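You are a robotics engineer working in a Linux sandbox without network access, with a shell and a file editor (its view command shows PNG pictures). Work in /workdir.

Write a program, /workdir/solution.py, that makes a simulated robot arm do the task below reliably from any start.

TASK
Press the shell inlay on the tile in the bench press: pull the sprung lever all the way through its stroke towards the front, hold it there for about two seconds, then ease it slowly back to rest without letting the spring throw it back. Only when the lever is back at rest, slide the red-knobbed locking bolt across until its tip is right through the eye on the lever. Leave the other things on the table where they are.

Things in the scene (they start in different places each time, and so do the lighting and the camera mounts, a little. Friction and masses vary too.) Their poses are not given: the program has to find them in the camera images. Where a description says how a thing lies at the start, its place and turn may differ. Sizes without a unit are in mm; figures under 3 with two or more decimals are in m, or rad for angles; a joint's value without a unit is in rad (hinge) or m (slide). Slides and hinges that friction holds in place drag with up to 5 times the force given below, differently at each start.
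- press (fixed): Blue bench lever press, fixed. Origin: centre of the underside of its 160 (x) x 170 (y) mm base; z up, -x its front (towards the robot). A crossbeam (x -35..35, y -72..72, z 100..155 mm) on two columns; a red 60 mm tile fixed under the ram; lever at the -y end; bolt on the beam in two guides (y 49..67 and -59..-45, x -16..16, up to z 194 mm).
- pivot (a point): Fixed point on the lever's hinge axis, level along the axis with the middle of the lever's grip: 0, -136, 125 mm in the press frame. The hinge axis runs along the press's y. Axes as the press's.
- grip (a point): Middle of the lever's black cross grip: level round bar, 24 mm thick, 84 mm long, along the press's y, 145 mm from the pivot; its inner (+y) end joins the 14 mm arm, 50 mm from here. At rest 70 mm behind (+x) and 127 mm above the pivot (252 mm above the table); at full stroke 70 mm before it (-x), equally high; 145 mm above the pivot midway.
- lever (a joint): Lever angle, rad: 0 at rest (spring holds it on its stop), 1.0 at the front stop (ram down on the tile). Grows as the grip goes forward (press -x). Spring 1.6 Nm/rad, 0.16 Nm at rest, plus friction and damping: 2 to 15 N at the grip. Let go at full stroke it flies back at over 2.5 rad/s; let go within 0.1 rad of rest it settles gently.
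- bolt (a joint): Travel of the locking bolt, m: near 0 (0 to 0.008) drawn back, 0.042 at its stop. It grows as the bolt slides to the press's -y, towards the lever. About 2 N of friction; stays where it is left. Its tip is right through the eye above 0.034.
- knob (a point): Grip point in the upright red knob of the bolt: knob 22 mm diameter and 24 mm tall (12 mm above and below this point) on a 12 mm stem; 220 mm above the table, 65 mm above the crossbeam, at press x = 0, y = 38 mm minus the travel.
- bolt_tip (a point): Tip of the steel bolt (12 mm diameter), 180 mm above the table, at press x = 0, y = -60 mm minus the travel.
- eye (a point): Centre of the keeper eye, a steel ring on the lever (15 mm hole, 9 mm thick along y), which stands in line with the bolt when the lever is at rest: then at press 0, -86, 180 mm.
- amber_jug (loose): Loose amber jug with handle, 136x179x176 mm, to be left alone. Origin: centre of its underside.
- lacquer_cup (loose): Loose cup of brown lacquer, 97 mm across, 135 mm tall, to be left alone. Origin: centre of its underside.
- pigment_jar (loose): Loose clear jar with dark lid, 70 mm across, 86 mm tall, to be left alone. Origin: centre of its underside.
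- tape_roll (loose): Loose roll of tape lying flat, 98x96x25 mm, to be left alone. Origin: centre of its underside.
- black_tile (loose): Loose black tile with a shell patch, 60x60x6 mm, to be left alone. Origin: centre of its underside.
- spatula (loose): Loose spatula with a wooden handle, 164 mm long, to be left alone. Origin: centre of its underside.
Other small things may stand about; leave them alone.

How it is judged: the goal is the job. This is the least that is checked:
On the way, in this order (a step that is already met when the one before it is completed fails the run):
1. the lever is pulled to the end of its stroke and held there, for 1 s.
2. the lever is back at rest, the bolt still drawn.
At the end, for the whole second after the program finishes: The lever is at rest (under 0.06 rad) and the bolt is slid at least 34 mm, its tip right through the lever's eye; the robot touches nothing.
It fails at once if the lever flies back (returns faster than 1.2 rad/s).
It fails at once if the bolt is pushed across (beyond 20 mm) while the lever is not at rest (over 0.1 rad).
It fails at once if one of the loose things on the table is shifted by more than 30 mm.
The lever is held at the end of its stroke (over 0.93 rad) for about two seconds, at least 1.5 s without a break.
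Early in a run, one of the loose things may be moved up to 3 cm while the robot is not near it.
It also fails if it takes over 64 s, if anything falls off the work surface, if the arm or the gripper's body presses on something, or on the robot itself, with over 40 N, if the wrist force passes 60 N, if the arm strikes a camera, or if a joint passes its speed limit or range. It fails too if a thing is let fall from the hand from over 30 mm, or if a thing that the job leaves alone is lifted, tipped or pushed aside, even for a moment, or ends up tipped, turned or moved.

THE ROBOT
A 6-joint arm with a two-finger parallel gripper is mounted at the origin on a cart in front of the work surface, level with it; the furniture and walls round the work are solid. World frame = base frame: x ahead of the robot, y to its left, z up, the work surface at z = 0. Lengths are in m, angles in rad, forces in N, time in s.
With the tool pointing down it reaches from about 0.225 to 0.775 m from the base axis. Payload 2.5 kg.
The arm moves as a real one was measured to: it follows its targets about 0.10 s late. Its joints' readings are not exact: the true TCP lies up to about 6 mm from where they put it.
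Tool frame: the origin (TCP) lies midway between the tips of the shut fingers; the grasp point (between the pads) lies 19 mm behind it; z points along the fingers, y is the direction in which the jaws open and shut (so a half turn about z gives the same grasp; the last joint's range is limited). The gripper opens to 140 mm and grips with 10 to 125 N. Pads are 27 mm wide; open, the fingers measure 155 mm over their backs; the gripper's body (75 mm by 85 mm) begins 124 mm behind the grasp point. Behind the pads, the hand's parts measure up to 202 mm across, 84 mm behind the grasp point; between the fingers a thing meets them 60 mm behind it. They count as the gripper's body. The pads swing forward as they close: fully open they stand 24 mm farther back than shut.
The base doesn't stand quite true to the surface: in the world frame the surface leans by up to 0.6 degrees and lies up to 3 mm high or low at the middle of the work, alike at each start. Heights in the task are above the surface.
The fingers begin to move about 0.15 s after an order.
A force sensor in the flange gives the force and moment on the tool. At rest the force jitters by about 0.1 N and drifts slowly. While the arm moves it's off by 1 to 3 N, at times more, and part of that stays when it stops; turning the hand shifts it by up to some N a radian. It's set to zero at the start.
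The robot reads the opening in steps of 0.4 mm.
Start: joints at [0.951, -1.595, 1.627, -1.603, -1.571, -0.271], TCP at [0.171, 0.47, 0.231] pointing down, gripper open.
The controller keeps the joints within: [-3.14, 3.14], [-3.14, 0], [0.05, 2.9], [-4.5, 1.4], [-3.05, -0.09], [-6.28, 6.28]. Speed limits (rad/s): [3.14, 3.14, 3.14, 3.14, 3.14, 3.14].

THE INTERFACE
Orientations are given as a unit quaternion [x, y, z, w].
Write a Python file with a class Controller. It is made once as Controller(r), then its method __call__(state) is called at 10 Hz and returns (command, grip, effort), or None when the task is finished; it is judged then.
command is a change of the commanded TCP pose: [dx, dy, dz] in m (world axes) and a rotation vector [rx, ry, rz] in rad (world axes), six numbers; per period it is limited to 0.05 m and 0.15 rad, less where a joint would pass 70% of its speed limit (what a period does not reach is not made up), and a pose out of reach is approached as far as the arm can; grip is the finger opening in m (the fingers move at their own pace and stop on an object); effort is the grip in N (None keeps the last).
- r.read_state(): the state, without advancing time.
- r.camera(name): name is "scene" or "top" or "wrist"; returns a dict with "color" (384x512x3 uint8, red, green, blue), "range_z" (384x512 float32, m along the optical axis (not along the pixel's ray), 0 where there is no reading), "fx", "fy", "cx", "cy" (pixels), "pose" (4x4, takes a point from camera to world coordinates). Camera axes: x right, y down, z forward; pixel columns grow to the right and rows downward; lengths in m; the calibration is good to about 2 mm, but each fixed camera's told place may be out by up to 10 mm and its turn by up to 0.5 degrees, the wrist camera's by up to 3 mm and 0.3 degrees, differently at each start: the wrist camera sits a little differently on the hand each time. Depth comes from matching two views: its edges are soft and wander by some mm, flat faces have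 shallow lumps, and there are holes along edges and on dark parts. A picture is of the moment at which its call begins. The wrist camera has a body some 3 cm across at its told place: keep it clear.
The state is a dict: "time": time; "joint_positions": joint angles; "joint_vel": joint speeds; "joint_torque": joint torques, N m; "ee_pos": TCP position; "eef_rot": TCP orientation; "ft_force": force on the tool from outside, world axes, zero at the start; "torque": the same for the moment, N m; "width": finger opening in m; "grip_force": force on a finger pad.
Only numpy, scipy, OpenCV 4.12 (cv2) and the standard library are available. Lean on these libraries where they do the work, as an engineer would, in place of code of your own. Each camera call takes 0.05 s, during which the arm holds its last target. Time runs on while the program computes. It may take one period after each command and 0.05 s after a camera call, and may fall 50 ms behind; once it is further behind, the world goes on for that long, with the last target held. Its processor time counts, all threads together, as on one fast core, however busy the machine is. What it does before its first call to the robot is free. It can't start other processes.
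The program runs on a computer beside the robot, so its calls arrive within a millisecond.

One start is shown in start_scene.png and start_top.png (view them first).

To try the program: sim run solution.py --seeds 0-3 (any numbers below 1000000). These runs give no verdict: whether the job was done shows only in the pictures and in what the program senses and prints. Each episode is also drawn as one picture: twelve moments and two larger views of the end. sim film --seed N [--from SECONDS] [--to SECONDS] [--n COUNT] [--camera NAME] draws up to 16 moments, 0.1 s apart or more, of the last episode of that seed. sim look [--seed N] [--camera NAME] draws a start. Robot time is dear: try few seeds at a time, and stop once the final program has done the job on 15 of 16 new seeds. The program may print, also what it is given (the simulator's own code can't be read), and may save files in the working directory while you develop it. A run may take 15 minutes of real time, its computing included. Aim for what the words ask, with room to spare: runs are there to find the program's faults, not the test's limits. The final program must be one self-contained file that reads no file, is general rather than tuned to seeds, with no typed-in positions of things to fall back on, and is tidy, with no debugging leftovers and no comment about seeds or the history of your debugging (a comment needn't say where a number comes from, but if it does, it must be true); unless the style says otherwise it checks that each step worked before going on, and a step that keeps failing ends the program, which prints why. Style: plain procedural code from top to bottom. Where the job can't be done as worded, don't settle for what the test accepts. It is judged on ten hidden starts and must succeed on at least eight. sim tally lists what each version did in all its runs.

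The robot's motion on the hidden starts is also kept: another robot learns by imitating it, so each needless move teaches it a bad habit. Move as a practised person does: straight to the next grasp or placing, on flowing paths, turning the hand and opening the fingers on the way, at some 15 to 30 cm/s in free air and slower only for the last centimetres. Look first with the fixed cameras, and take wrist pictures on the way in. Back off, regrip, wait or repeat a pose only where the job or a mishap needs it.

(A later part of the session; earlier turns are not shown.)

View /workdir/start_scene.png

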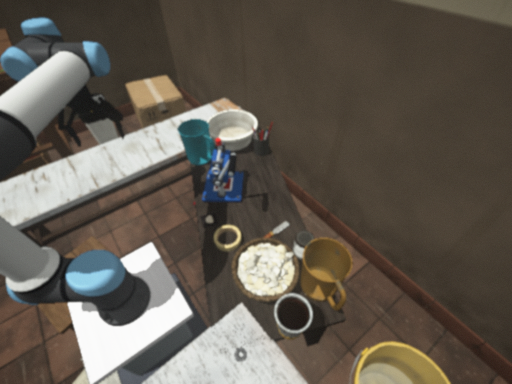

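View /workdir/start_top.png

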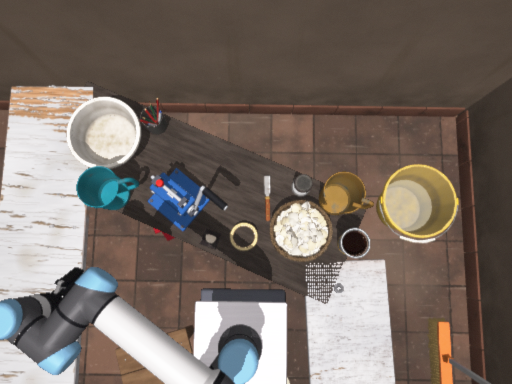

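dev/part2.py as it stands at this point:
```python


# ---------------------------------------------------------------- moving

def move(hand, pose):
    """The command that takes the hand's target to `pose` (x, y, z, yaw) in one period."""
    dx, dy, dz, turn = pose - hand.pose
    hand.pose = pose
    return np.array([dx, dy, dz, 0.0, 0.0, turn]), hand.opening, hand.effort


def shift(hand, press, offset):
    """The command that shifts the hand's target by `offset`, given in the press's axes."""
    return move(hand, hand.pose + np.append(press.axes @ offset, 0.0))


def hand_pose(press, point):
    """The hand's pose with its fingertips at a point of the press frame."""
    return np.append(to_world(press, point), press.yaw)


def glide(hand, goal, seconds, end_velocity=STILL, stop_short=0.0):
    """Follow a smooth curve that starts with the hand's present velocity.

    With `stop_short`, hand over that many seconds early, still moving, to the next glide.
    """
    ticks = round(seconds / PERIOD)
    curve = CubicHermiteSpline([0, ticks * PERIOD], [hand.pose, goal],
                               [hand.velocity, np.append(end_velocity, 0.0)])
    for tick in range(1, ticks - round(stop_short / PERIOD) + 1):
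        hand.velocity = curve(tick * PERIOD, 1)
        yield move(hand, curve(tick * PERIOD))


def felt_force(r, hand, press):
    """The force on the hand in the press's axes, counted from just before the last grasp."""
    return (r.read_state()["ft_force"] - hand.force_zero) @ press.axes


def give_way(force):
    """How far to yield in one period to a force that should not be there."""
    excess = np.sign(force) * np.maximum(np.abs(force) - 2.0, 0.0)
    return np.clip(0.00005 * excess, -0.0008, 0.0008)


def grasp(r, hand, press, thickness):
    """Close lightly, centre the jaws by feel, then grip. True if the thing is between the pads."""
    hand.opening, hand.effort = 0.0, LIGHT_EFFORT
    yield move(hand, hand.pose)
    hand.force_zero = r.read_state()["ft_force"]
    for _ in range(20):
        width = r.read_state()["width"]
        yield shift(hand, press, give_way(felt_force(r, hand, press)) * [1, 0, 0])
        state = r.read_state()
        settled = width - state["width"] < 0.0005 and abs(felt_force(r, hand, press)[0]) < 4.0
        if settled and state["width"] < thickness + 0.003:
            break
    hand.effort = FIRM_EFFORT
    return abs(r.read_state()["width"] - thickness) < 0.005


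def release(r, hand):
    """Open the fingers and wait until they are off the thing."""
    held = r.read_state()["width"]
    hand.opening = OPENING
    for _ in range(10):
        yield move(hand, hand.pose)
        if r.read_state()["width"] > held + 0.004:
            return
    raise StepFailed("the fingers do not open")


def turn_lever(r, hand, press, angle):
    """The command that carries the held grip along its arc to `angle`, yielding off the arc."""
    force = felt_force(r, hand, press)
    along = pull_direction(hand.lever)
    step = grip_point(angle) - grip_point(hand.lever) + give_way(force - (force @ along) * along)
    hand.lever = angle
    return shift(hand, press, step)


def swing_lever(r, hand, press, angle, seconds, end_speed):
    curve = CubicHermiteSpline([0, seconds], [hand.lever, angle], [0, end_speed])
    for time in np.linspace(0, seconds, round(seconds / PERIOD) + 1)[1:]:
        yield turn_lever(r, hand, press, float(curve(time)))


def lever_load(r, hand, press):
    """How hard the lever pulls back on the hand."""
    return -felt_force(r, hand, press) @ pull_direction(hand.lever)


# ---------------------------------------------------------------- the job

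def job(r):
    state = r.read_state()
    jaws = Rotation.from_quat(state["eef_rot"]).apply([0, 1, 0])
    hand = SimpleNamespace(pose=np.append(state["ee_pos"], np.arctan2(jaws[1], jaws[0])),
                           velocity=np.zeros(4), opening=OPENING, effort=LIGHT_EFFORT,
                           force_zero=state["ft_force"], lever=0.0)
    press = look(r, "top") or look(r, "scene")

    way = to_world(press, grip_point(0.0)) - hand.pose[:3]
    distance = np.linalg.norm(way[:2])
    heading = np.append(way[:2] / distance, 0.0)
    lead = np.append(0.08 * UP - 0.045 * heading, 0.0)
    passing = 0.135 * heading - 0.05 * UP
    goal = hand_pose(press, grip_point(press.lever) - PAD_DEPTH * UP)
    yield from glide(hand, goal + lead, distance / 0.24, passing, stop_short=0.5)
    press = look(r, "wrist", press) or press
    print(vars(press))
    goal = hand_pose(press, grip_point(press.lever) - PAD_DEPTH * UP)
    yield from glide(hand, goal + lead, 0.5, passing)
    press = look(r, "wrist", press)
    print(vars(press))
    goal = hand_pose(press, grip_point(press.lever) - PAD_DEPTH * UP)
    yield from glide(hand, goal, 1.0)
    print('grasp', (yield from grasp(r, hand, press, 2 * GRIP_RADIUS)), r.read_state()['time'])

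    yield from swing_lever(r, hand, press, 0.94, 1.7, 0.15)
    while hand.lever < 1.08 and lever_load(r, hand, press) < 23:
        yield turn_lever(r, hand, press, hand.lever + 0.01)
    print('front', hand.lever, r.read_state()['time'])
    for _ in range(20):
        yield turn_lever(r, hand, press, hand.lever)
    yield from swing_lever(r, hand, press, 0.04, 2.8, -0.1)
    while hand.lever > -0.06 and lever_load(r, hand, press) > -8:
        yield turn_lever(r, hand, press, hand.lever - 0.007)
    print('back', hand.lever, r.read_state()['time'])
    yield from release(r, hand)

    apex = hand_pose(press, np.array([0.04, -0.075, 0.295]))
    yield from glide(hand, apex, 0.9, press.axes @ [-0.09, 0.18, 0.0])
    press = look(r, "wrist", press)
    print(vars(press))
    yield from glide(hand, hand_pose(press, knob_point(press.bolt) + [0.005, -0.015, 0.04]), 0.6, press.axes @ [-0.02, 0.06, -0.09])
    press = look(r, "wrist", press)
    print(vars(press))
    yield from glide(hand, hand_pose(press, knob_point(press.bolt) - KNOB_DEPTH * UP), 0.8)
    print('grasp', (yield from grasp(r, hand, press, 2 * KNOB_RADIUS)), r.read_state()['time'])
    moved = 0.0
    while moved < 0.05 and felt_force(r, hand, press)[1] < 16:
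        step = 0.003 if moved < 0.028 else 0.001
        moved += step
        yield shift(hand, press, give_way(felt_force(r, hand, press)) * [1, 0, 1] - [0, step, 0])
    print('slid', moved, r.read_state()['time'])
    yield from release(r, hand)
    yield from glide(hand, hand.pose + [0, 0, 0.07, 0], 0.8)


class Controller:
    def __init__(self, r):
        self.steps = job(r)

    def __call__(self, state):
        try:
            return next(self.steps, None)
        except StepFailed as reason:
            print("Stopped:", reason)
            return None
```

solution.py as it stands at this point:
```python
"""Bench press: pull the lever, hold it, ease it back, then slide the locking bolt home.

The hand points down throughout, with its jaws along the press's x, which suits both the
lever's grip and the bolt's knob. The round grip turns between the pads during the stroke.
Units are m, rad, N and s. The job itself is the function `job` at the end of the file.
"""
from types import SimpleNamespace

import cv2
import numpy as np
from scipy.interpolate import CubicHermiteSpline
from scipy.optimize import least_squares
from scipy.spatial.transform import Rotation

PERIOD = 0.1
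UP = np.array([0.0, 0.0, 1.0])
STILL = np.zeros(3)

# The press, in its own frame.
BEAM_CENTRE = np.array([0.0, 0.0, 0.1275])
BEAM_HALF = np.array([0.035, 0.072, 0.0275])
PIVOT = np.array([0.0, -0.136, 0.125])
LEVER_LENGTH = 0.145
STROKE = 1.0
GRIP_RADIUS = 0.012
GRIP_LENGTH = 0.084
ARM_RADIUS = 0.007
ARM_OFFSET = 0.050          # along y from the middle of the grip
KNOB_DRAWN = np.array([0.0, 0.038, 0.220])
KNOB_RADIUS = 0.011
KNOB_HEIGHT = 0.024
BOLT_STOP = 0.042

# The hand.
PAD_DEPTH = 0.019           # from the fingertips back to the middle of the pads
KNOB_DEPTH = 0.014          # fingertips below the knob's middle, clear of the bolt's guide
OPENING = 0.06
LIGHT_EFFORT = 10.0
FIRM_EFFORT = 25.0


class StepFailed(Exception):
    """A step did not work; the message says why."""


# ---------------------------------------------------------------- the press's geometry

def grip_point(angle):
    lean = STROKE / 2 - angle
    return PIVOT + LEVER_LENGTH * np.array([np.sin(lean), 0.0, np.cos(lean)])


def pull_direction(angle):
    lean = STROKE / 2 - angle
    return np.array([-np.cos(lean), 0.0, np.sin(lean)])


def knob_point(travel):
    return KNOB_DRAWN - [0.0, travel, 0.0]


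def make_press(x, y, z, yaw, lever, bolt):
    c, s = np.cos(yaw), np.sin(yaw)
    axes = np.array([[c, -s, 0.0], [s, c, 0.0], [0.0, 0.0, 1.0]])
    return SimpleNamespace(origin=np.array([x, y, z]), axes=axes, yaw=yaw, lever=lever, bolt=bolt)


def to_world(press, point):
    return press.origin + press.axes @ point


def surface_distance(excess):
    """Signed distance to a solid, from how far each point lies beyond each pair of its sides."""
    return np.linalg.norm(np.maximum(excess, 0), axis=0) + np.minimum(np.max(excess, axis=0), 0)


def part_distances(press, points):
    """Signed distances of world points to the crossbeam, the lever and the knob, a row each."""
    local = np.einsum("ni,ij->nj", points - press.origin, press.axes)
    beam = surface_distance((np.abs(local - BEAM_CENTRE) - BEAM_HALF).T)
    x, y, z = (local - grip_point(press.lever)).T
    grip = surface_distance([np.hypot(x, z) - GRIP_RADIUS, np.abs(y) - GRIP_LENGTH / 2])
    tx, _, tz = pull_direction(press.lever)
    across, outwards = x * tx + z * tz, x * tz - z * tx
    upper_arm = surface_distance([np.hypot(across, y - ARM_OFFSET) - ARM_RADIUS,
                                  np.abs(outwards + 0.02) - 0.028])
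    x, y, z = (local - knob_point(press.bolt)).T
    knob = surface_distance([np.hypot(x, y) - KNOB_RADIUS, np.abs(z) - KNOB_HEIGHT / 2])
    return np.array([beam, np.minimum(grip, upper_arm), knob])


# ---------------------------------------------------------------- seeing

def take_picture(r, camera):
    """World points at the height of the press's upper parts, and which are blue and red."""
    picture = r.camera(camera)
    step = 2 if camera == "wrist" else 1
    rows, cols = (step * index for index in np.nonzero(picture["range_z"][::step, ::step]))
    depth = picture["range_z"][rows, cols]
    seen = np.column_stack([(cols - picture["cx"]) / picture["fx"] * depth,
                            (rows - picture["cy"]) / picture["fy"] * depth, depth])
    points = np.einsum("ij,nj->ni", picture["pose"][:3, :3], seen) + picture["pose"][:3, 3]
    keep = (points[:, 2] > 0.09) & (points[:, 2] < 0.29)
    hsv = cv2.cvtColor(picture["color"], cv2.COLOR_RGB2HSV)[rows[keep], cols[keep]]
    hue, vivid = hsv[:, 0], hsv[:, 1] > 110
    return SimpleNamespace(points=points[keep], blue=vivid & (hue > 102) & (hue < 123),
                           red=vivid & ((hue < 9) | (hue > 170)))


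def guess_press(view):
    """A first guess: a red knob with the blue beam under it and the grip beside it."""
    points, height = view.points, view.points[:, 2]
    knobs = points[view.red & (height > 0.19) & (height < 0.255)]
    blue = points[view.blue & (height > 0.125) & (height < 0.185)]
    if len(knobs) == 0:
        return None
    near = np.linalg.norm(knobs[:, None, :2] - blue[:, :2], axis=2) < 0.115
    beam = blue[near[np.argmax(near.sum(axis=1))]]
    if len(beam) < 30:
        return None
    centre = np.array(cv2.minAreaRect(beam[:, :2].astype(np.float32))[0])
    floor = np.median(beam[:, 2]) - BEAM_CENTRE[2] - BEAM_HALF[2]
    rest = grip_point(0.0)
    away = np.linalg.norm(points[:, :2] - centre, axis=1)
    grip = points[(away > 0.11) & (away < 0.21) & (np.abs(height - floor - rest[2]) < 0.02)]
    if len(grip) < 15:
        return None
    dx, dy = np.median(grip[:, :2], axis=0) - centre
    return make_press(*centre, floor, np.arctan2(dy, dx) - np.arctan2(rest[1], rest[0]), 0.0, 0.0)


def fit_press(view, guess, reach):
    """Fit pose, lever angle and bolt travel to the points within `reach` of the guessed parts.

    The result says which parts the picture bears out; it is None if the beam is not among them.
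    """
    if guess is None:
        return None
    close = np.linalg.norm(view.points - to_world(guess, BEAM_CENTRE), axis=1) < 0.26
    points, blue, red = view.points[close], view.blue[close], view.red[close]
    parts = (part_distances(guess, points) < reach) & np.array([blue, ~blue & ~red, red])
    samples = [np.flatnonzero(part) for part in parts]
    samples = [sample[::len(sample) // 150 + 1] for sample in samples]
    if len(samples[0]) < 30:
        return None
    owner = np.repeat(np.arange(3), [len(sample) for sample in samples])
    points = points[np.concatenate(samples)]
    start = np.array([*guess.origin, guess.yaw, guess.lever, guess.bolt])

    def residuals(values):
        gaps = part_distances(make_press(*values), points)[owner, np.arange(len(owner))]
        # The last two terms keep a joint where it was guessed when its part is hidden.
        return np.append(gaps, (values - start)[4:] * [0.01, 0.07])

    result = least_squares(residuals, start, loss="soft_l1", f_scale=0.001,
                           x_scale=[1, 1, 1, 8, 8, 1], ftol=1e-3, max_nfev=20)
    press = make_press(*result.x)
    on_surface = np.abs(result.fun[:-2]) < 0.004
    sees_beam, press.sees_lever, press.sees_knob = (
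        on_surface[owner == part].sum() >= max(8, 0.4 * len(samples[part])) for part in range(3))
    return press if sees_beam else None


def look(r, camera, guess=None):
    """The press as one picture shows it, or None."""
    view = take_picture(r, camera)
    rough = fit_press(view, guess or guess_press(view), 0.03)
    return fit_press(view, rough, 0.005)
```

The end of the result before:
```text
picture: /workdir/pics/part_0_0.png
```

```bash
cd /workdir; python3 - <<'E'
s=open('dev/part1.py').read()
s=s.replace('''FIRM_EFFORT = 25.0
''','''FIRM_EFFORT = 20.0

HOLD_SECONDS = 1.8          # pressing up to the stop and letting off add a little to this
STOP_RISE = 4.0             # a rise of the load by this much near an end of travel is the stop
BUMP_FORCE = 15.0
ATTEMPTS = 3
''')
s=s.replace('''def pull_direction(angle):
    lean = STROKE / 2 - angle
    return np.array([-np.cos(lean), 0.0, np.sin(lean)])


''','')
s=s.replace('''    tx, _, tz = pull_direction(press.lever)
    across, outwards = x * tx + z * tz, x * tz - z * tx
''','''    sine, _, cosine = (grip_point(press.lever) - PIVOT) / LEVER_LENGTH
    across, outwards = x * cosine - z * sine, x * sine + z * cosine
''')
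s=s.replace('''def make_press(''','''# What the hand holds. `point` gives the grasp point for a value of the part's joint; the last
# `margin` before a stop is taken at the speed `creep`; more load than `max_load` is a jam.
LEVER = SimpleNamespace(name="lever", point=grip_point, thickness=2 * GRIP_RADIUS, depth=PAD_DEPTH,
                        margin=0.02, creep=0.09, max_load=35.0)
BOLT = SimpleNamespace(name="bolt", point=knob_point, thickness=2 * KNOB_RADIUS, depth=KNOB_DEPTH,
                       margin=0.003, creep=0.01, max_load=22.0)


def make_press(''')
s=s.replace('''    return SimpleNamespace(origin=np.array([x, y, z]), axes=axes, yaw=yaw, lever=lever, bolt=bolt)
''','''    return SimpleNamespace(origin=np.array([x, y, z]), axes=axes, yaw=yaw,
                           joints={"lever": lever, "bolt": bolt})
''')
s=s.replace('press.lever','press.joints["lever"]').replace('press.bolt','press.joints["bolt"]')
s=s.replace('guess.lever, guess.bolt','guess.joints["lever"], guess.joints["bolt"]')
s=s.replace('''    sees_beam, press.sees_lever, press.sees_knob = (
        on_surface[owner == part].sum() >= max(8, 0.4 * len(samples[part])) for part in range(3))
    return press if sees_beam else None
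''','''    press.seen = {name for index, name in enumerate(("beam", "lever", "bolt"))
                  if on_surface[owner == index].sum() >= max(8, 0.4 * len(samples[index]))}
    return press if "beam" in press.seen else None
''').replace("The result says which parts the picture bears out; it is None if the beam is not among them.","The result's `seen` names the parts that the picture bears out. None if the beam is not one.")
s+='''

# ---------------------------------------------------------------- moving
# The functions that take time are generators: they yield one command per period.

def move(hand, pose):
    """The command that takes the hand's target to `pose` (x, y, z, yaw) in one period."""
    dx, dy, dz, turn = pose - hand.pose
    hand.pose = pose
    return np.array([dx, dy, dz, 0.0, 0.0, turn]), hand.opening, hand.effort


def shift(hand, press, offset):
    """The command that shifts the hand's target by `offset`, given in the press's axes."""
    return move(hand, hand.pose + np.append(press.axes @ offset, 0.0))


def grasp_pose(press, part, offset=ZERO):
    """The hand's pose for holding a part where it was last seen, plus a world offset."""
    grasp_point = to_world(press, part.point(press.joints[part.name]))
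    return np.append(grasp_point - part.depth * UP + offset, press.yaw)


def glide(hand, goal, seconds, end_velocity=ZERO, stop_short=0.0):
    """Follow a smooth curve that starts with the hand's present velocity.

    With `stop_short`, hand over that many seconds early, still moving, to the next glide.
    """
    ticks = round(seconds / PERIOD)
    curve = CubicHermiteSpline([0, ticks * PERIOD], [hand.pose, goal],
                               [hand.velocity, np.append(end_velocity, 0.0)])
    for tick in range(1, ticks - round(stop_short / PERIOD) + 1):
        hand.velocity = curve(tick * PERIOD, 1)
        yield move(hand, curve(tick * PERIOD))


def rise(hand, height, seconds):
    yield from glide(hand, hand.pose + np.append(height * UP, 0.0), seconds)


def sight(r, hand, press, part):
    """Update the press from a wrist picture; only if it misses the part, stop and look again."""
    for _ in range(ATTEMPTS):
        seen = look(r, "wrist", press)
        if seen and part.name in seen.seen:
            return seen
        press = seen or press
        yield from rise(hand, 0.02, 0.5)
    raise StepFailed(f"the wrist camera cannot find the {part.name}")


def felt_force(r, hand, press):
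    """The force on the hand in the press's axes, counted from the hand's last zeroing."""
    return (r.read_state()["ft_force"] - hand.force_zero) @ press.axes


def give_way(force):
    """How far to yield in one period to a force that should not be there."""
    excess = np.sign(force) * np.maximum(np.abs(force) - 2.0, 0.0)
    return np.clip(0.00006 * excess, -0.0008, 0.0008)


def holding(r, part):
    return abs(r.read_state()["width"] - part.thickness) < 0.005


def descend(r, hand, press, part, seconds):
    """Bring the open fingers down round the part. False if they bump into something."""
    hand.force_zero = r.read_state()["ft_force"]
    for command in glide(hand, grasp_pose(press, part), seconds):
        yield command
        if np.linalg.norm(felt_force(r, hand, press)) > BUMP_FORCE:
            hand.velocity = np.zeros(4)
            return False
    return True


def close_on(r, hand, press, part):
    """Close lightly, centre the jaws by feel, then grip. False if the part is not in the pads."""
    hand.opening, hand.effort = 0.0, LIGHT_EFFORT
    yield move(hand, hand.pose)
    hand.force_zero = r.read_state()["ft_force"]
    for _ in range(20):
        width = r.read_state()["width"]
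        yield shift(hand, press, give_way(felt_force(r, hand, press)) * [1, 0, 0])
        stalled = width - r.read_state()["width"] < 0.0005
        if stalled and holding(r, part) and abs(felt_force(r, hand, press)[0]) < 7.0:
            hand.effort, hand.held_at = FIRM_EFFORT, press.joints[part.name]
            return True
    return False


def release(r, hand):
    hand.opening = OPENING
    clear = min(r.read_state()["width"] + 0.004, OPENING - 0.004)
    for _ in range(10):
        yield move(hand, hand.pose)
        if r.read_state()["width"] > clear:
            return
    raise StepFailed("the fingers do not open")


def take_hold(r, hand, press, part, seconds):
    """From just above the part: a last look, down and close. Returns the press as last seen."""
    for _ in range(ATTEMPTS):
        press = yield from sight(r, hand, press, part)
        in_place = yield from descend(r, hand, press, part, seconds)
        if in_place and (yield from close_on(r, hand, press, part)):
            return press
        yield from release(r, hand)
        yield from rise(hand, 0.07, 0.7)
    raise StepFailed(f"cannot get hold of the {part.name}")


def carry_to_stop(r, hand, press, part, stop, seconds):
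    """Carry the held part along its path until its stop is felt, yielding to sideways forces.

    False if the part jams on the way, leaves the pads, or meets no stop.
    """
    sense = np.sign(stop - hand.held_at)
    near, creep = stop - sense * part.margin, sense * part.creep
    swing = CubicHermiteSpline([0, seconds], [hand.held_at, near], [0, creep])
    values = np.append(swing(PERIOD * np.arange(1, round(seconds / PERIOD) + 1)),
                       near + creep * PERIOD * np.arange(1, 14))
    loads = [0.0]
    for value in values:
        step = part.point(value) - part.point(hand.held_at)
        along = step / np.linalg.norm(step)
        force = felt_force(r, hand, press)
        load = -force @ along
        if load > part.max_load or not holding(r, part):
            return False
        at_end = sense * (stop - hand.held_at) < 2 * part.margin
        if at_end and load > np.median(loads[-7:]) + STOP_RISE:
            return True
        loads.append(load)
        hand.held_at = value
        yield shift(hand, press, step + give_way(force + load * along))
    return False


def ease_lever_back(r, hand, press):
    """Guide the lever back to rest. If it sticks on the way, the hand keeps hold of it."""
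    for _ in range(ATTEMPTS):
        yield from carry_to_stop(r, hand, press, LEVER, 0.0, 2.8)
        if hand.held_at < 0.05:
            return
    raise StepFailed("the lever cannot be guided back to rest")


# ---------------------------------------------------------------- the job

def job(r):
    state = r.read_state()
    jaws = Rotation.from_quat(state["eef_rot"]).apply([0, 1, 0])
    hand = SimpleNamespace(pose=np.append(state["ee_pos"], np.arctan2(jaws[1], jaws[0])),
                           velocity=np.zeros(4), opening=OPENING, effort=LIGHT_EFFORT,
                           force_zero=state["ft_force"], held_at=0.0)

    # Find the press with the fixed cameras.
    for _ in range(ATTEMPTS):
        press = look(r, "top") or look(r, "scene")
        if press:
            break
    else:
        raise StepFailed("the fixed cameras cannot find the press")

    # Sweep over to the lever's grip, correcting the course from wrist pictures, and take it.
    way = (grasp_pose(press, LEVER) - hand.pose)[:2]
    distance = np.linalg.norm(way)
    heading = np.append(way / distance, 0.0)
    before, passing = 0.08 * UP - 0.045 * heading, 0.135 * heading - 0.05 * UP
    yield from glide(hand, grasp_pose(press, LEVER, before), max(distance / 0.23, 1.2), passing,
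                     stop_short=0.5)
    press = look(r, "wrist", press) or press
    yield from glide(hand, grasp_pose(press, LEVER, before), 0.5, passing)
    press = yield from take_hold(r, hand, press, LEVER, 1.0)
    hand.held_at = 0.0      # the spring has held the lever on its stop

    # Pull it to the front stop, hold it there, and ease it back.
    for _ in range(ATTEMPTS):
        pressed = yield from carry_to_stop(r, hand, press, LEVER, STROKE, 1.7)
        if pressed:
            for _ in range(round(HOLD_SECONDS / PERIOD)):
                yield move(hand, hand.pose)
            pressed = holding(r, LEVER)
        yield from ease_lever_back(r, hand, press)
        if pressed:
            break
    yield from release(r, hand)
    if not pressed:
        raise StepFailed("the lever does not reach its front stop")

    # Arc over the lever's arm to the knob, seeing on the way that the lever is at rest.
    yield from glide(hand, grasp_pose(press, LEVER, press.axes @ [-0.03, 0.06, 0.06]), 0.8,
                     press.axes @ [-0.09, 0.19, 0.0])
    press = yield from sight(r, hand, press, LEVER)
    if press.joints["lever"] > 0.05:
        raise StepFailed("the lever has not stayed at rest, so the bolt is left drawn")
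    yield from glide(hand, grasp_pose(press, BOLT, press.axes @ [0.005, -0.015, 0.05]), 0.6,
                     press.axes @ [-0.02, 0.06, -0.09])

    # Slide the bolt to its stop, let go, lift clear, and see that it is home.
    for _ in range(ATTEMPTS):
        press = yield from take_hold(r, hand, press, BOLT, 0.8)
        yield from carry_to_stop(r, hand, press, BOLT, BOLT_STOP, 1.1)
        press.joints["bolt"] = hand.held_at
        yield from release(r, hand)
        yield from rise(hand, 0.06, 0.7)
        press = yield from sight(r, hand, press, BOLT)
        if press.joints["bolt"] > BOLT_STOP - 0.005:
            print(f"Done: the bolt is seen {1000 * press.joints['bolt']:.0f} mm across.")
            return
    raise StepFailed("the bolt does not go right through the eye")


class Controller:
    def __init__(self, r):
        self.steps = job(r)

    def __call__(self, state):
        try:
            return next(self.steps, None)
        except StepFailed as reason:
            print(f"Stopped: {reason}.")
            return None
'''
s=s.replace("STILL = np.zeros(3)","ZERO = np.zeros(3)")
s=s.replace("The job itself is the function `job` at the end of the file.","The job itself is the function `job` near the end of the file.")
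open('solution.py','w').write(s)
E
cat >> dev/logw.py <<'E'
_look=look
def look(r,c,g=None):
    p=_look(r,c,g); print('%.2f'%r.read_state()['time'],c,None if p is None else (p.origin.round(4),round(p.yaw,3),{k:round(float(v),4) for k,v in p.joints.items()},sorted(p.seen))); return p
_carry=carry_to_stop
def carry_to_stop(r,h,p,part,stop,sec):
    t=r.read_state()['time'];ok=yield from _carry(r,h,p,part,stop,sec); print('  carry',part.name,ok,'%.3f'%h.held_at,'t %.1f-%.1f'%(t,r.read_state()['time']),felt_force(r,h,p).round(1)); return ok
E
cat solution.py dev/logw.py > dev/t3.py; sim run dev/t3.py --seeds 1-4
```

```text
seed 1: ran (18.35 s)
  peaks (forces smoothed over 0.04 s; joint_speed as a share of its limit): {'wrist_N': 23.08, 'joint_speed': 0.2}
  printed:
    0.05 top (array([ 0.5166,  0.2608, -0.0061]), np.float64(-0.373), {'lever': -0.0444, 'bolt': 0.0027}, ['beam', 'bolt', 'lever'])
    1.80 wrist (array([ 0.5159,  0.2504, -0.0065]), np.float64(-0.313), {'lever': -0.0044, 'bolt': 0.0039}, ['beam', 'bolt', 'lever'])
    2.35 wrist (array([ 0.5129,  0.2484, -0.0052]), np.float64(-0.309), {'lever': -0.0082, 'bolt': 0.0019}, ['beam', 'bolt', 'lever'])
      carry lever True 1.025 t 3.9-6.0 [15.9  2.2 13.6]
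      carry lever True -0.025 t 7.8-11.2 [-4.9 -3.5  5.2]
    12.20 wrist (array([ 0.5127,  0.2482, -0.005 ]), np.float64(-0.299), {'lever': -0.0073, 'bolt': 0.0033}, ['beam', 'bolt', 'lever'])
    12.85 wrist (array([ 0.515 ,  0.2465, -0.0057]), np.float64(-0.295), {'lever': -0.0011, 'bolt': 0.002}, ['beam', 'bolt', 'lever'])
      carry bolt True 0.044 t 14.4-16.1 [-1.  12.  -0.6]
    17.00 wrist (array([ 0.5143,  0.2469, -0.0054]), np.float64(-0.296), {'lever': -0.0018, 'bolt': 0.0416}, ['beam', 'bolt', 'lever'])
    Done: the bolt is seen 42 mm across.
    /workdir/data/run_1799217917843276917.pkl
seed 2: ran (18.35 s)
  peaks (forces smoothed over 0.04 s; joint_speed as a share of its limit): {'wrist_N': 23.28, 'joint_speed': 0.2}
  printed:
    0.05 top (array([0.6105, 0.2076, 0.0049]), np.float64(-0.797), {'lever': -0.0212, 'bolt': -0.0018}, ['beam', 'bolt', 'lever'])
    2.10 wrist (array([ 0.5982,  0.2062, -0.0094]), np.float64(-0.715), {'lever': 0.0081, 'bolt': 0.0036}, ['beam', 'bolt', 'lever'])
    2.65 wrist (array([ 0.5955,  0.2054, -0.0088]), np.float64(-0.703), {'lever': 0.0133, 'bolt': 0.0027}, ['beam', 'bolt', 'lever'])
      carry lever True 1.043 t 4.2-6.5 [16.2  1.3 13.3]
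      carry lever True -0.007 t 8.3-11.4 [-5.5 -4.   4.4]
    12.50 wrist (array([ 0.5953,  0.2042, -0.0084]), np.float64(-0.701), {'lever': 0.0137, 'bolt': 0.0031}, ['beam', 'bolt', 'lever'])
    13.15 wrist (array([ 0.5981,  0.2028, -0.0084]), np.float64(-0.709), {'lever': 0.0127, 'bolt': 0.0048}, ['beam', 'bolt', 'lever'])
      carry bolt True 0.044 t 14.4-16.1 [-1.4  9.3 -0.2]
    17.00 wrist (array([ 0.5963,  0.2022, -0.0083]), np.float64(-0.701), {'lever': 0.0154, 'bolt': 0.0406}, ['beam', 'bolt', 'lever'])
    Done: the bolt is seen 41 mm across.
    /workdir/data/run_1799217923235914857.pkl
seed 3: ran (19.35 s)
  peaks (forces smoothed over 0.04 s; joint_speed as a share of its limit): {'wrist_N': 23.26, 'joint_speed': 0.22}
  printed:
    0.05 top (array([0.6145, 0.0413, 0.0025]), np.float64(-0.472), {'lever': -0.0148, 'bolt': -0.0018}, ['beam', 'bolt', 'lever'])
    2.80 wrist (array([ 0.6081,  0.0527, -0.0055]), np.float64(-0.468), {'lever': -0.0021, 'bolt': -0.0002}, ['beam', 'bolt', 'lever'])
    3.35 wrist (array([ 0.6069,  0.0519, -0.0047]), np.float64(-0.47), {'lever': -0.0035, 'bolt': -0.0007}, ['beam', 'bolt', 'lever'])
      carry lever True 1.034 t 4.8-7.2 [16.5  2.3 12.9]
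      carry lever True -0.016 t 8.9-12.2 [-4.9 -3.   4.2]
    13.20 wrist (array([ 0.6059,  0.0504, -0.0041]), np.float64(-0.46), {'lever': -0.0037, 'bolt': -0.0008}, ['beam', 'bolt', 'lever'])
    13.85 wrist (array([ 0.6088,  0.0507, -0.0046]), np.float64(-0.472), {'lever': -0.0076, 'bolt': 0.0011}, ['beam', 'bolt', 'lever'])
      carry bolt True 0.045 t 15.3-17.1 [-0.7 12.3  0.4]
    18.00 wrist (array([ 0.6084,  0.0515, -0.0044]), np.float64(-0.468), {'lever': -0.01, 'bolt': 0.0431}, ['beam', 'bolt', 'lever'])
    Done: the bolt is seen 43 mm across.
    /workdir/data/run_1799217918431388685.pkl
seed 4: ran (18.82 s, 0.07 s of it while the program computed)
  peaks (forces smoothed over 0.04 s; joint_speed as a share of its limit): {'wrist_N': 22.16, 'joint_speed': 0.23}
  printed:
    0.12 top (array([ 0.5707,  0.0983, -0.0077]), np.float64(-0.875), {'lever': -0.0173, 'bolt': 0.0037}, ['beam', 'bolt', 'lever'])
    2.37 wrist (array([ 0.5706,  0.1036, -0.0101]), np.float64(-0.807), {'lever': 0.0105, 'bolt': 0.0036}, ['beam', 'bolt', 'lever'])
    2.92 wrist (array([ 0.568 ,  0.1031, -0.0088]), np.float64(-0.805), {'lever': 0.0036, 'bolt': 0.0029}, ['beam', 'bolt', 'lever'])
      carry lever True 1.034 t 4.4-6.7 [15.5  1.7 12.1]
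      carry lever True -0.016 t 8.5-11.7 [-7.2 -3.5  6.2]
    12.77 wrist (array([ 0.5677,  0.1018, -0.0083]), np.float64(-0.801), {'lever': 0.0064, 'bolt': 0.0035}, ['beam', 'bolt', 'lever'])
    13.42 wrist (array([ 0.5707,  0.1001, -0.0084]), np.float64(-0.803), {'lever': 0.0094, 'bolt': 0.0054}, ['beam', 'bolt', 'lever'])
      carry bolt True 0.045 t 14.8-16.5 [-1.3 12.5 -0.5]
    17.47 wrist (array([ 0.5696,  0.1006, -0.0082]), np.float64(-0.799), {'lever': 0.0069, 'bolt': 0.0413}, ['beam', 'bolt', 'lever'])
    Done: the bolt is seen 41 mm across.
    /workdir/data/run_1799217920642938696.pkl
seed 1 drawn, picture: /workdir/pics/film_20_1.png
seed 2 drawn, picture: /workdir/pics/film_20_2.png
seed 3 drawn, picture: /workdir/pics/film_20_3.png
seed 4 drawn, picture: /workdir/pics/film_20_4.png
4 run
```

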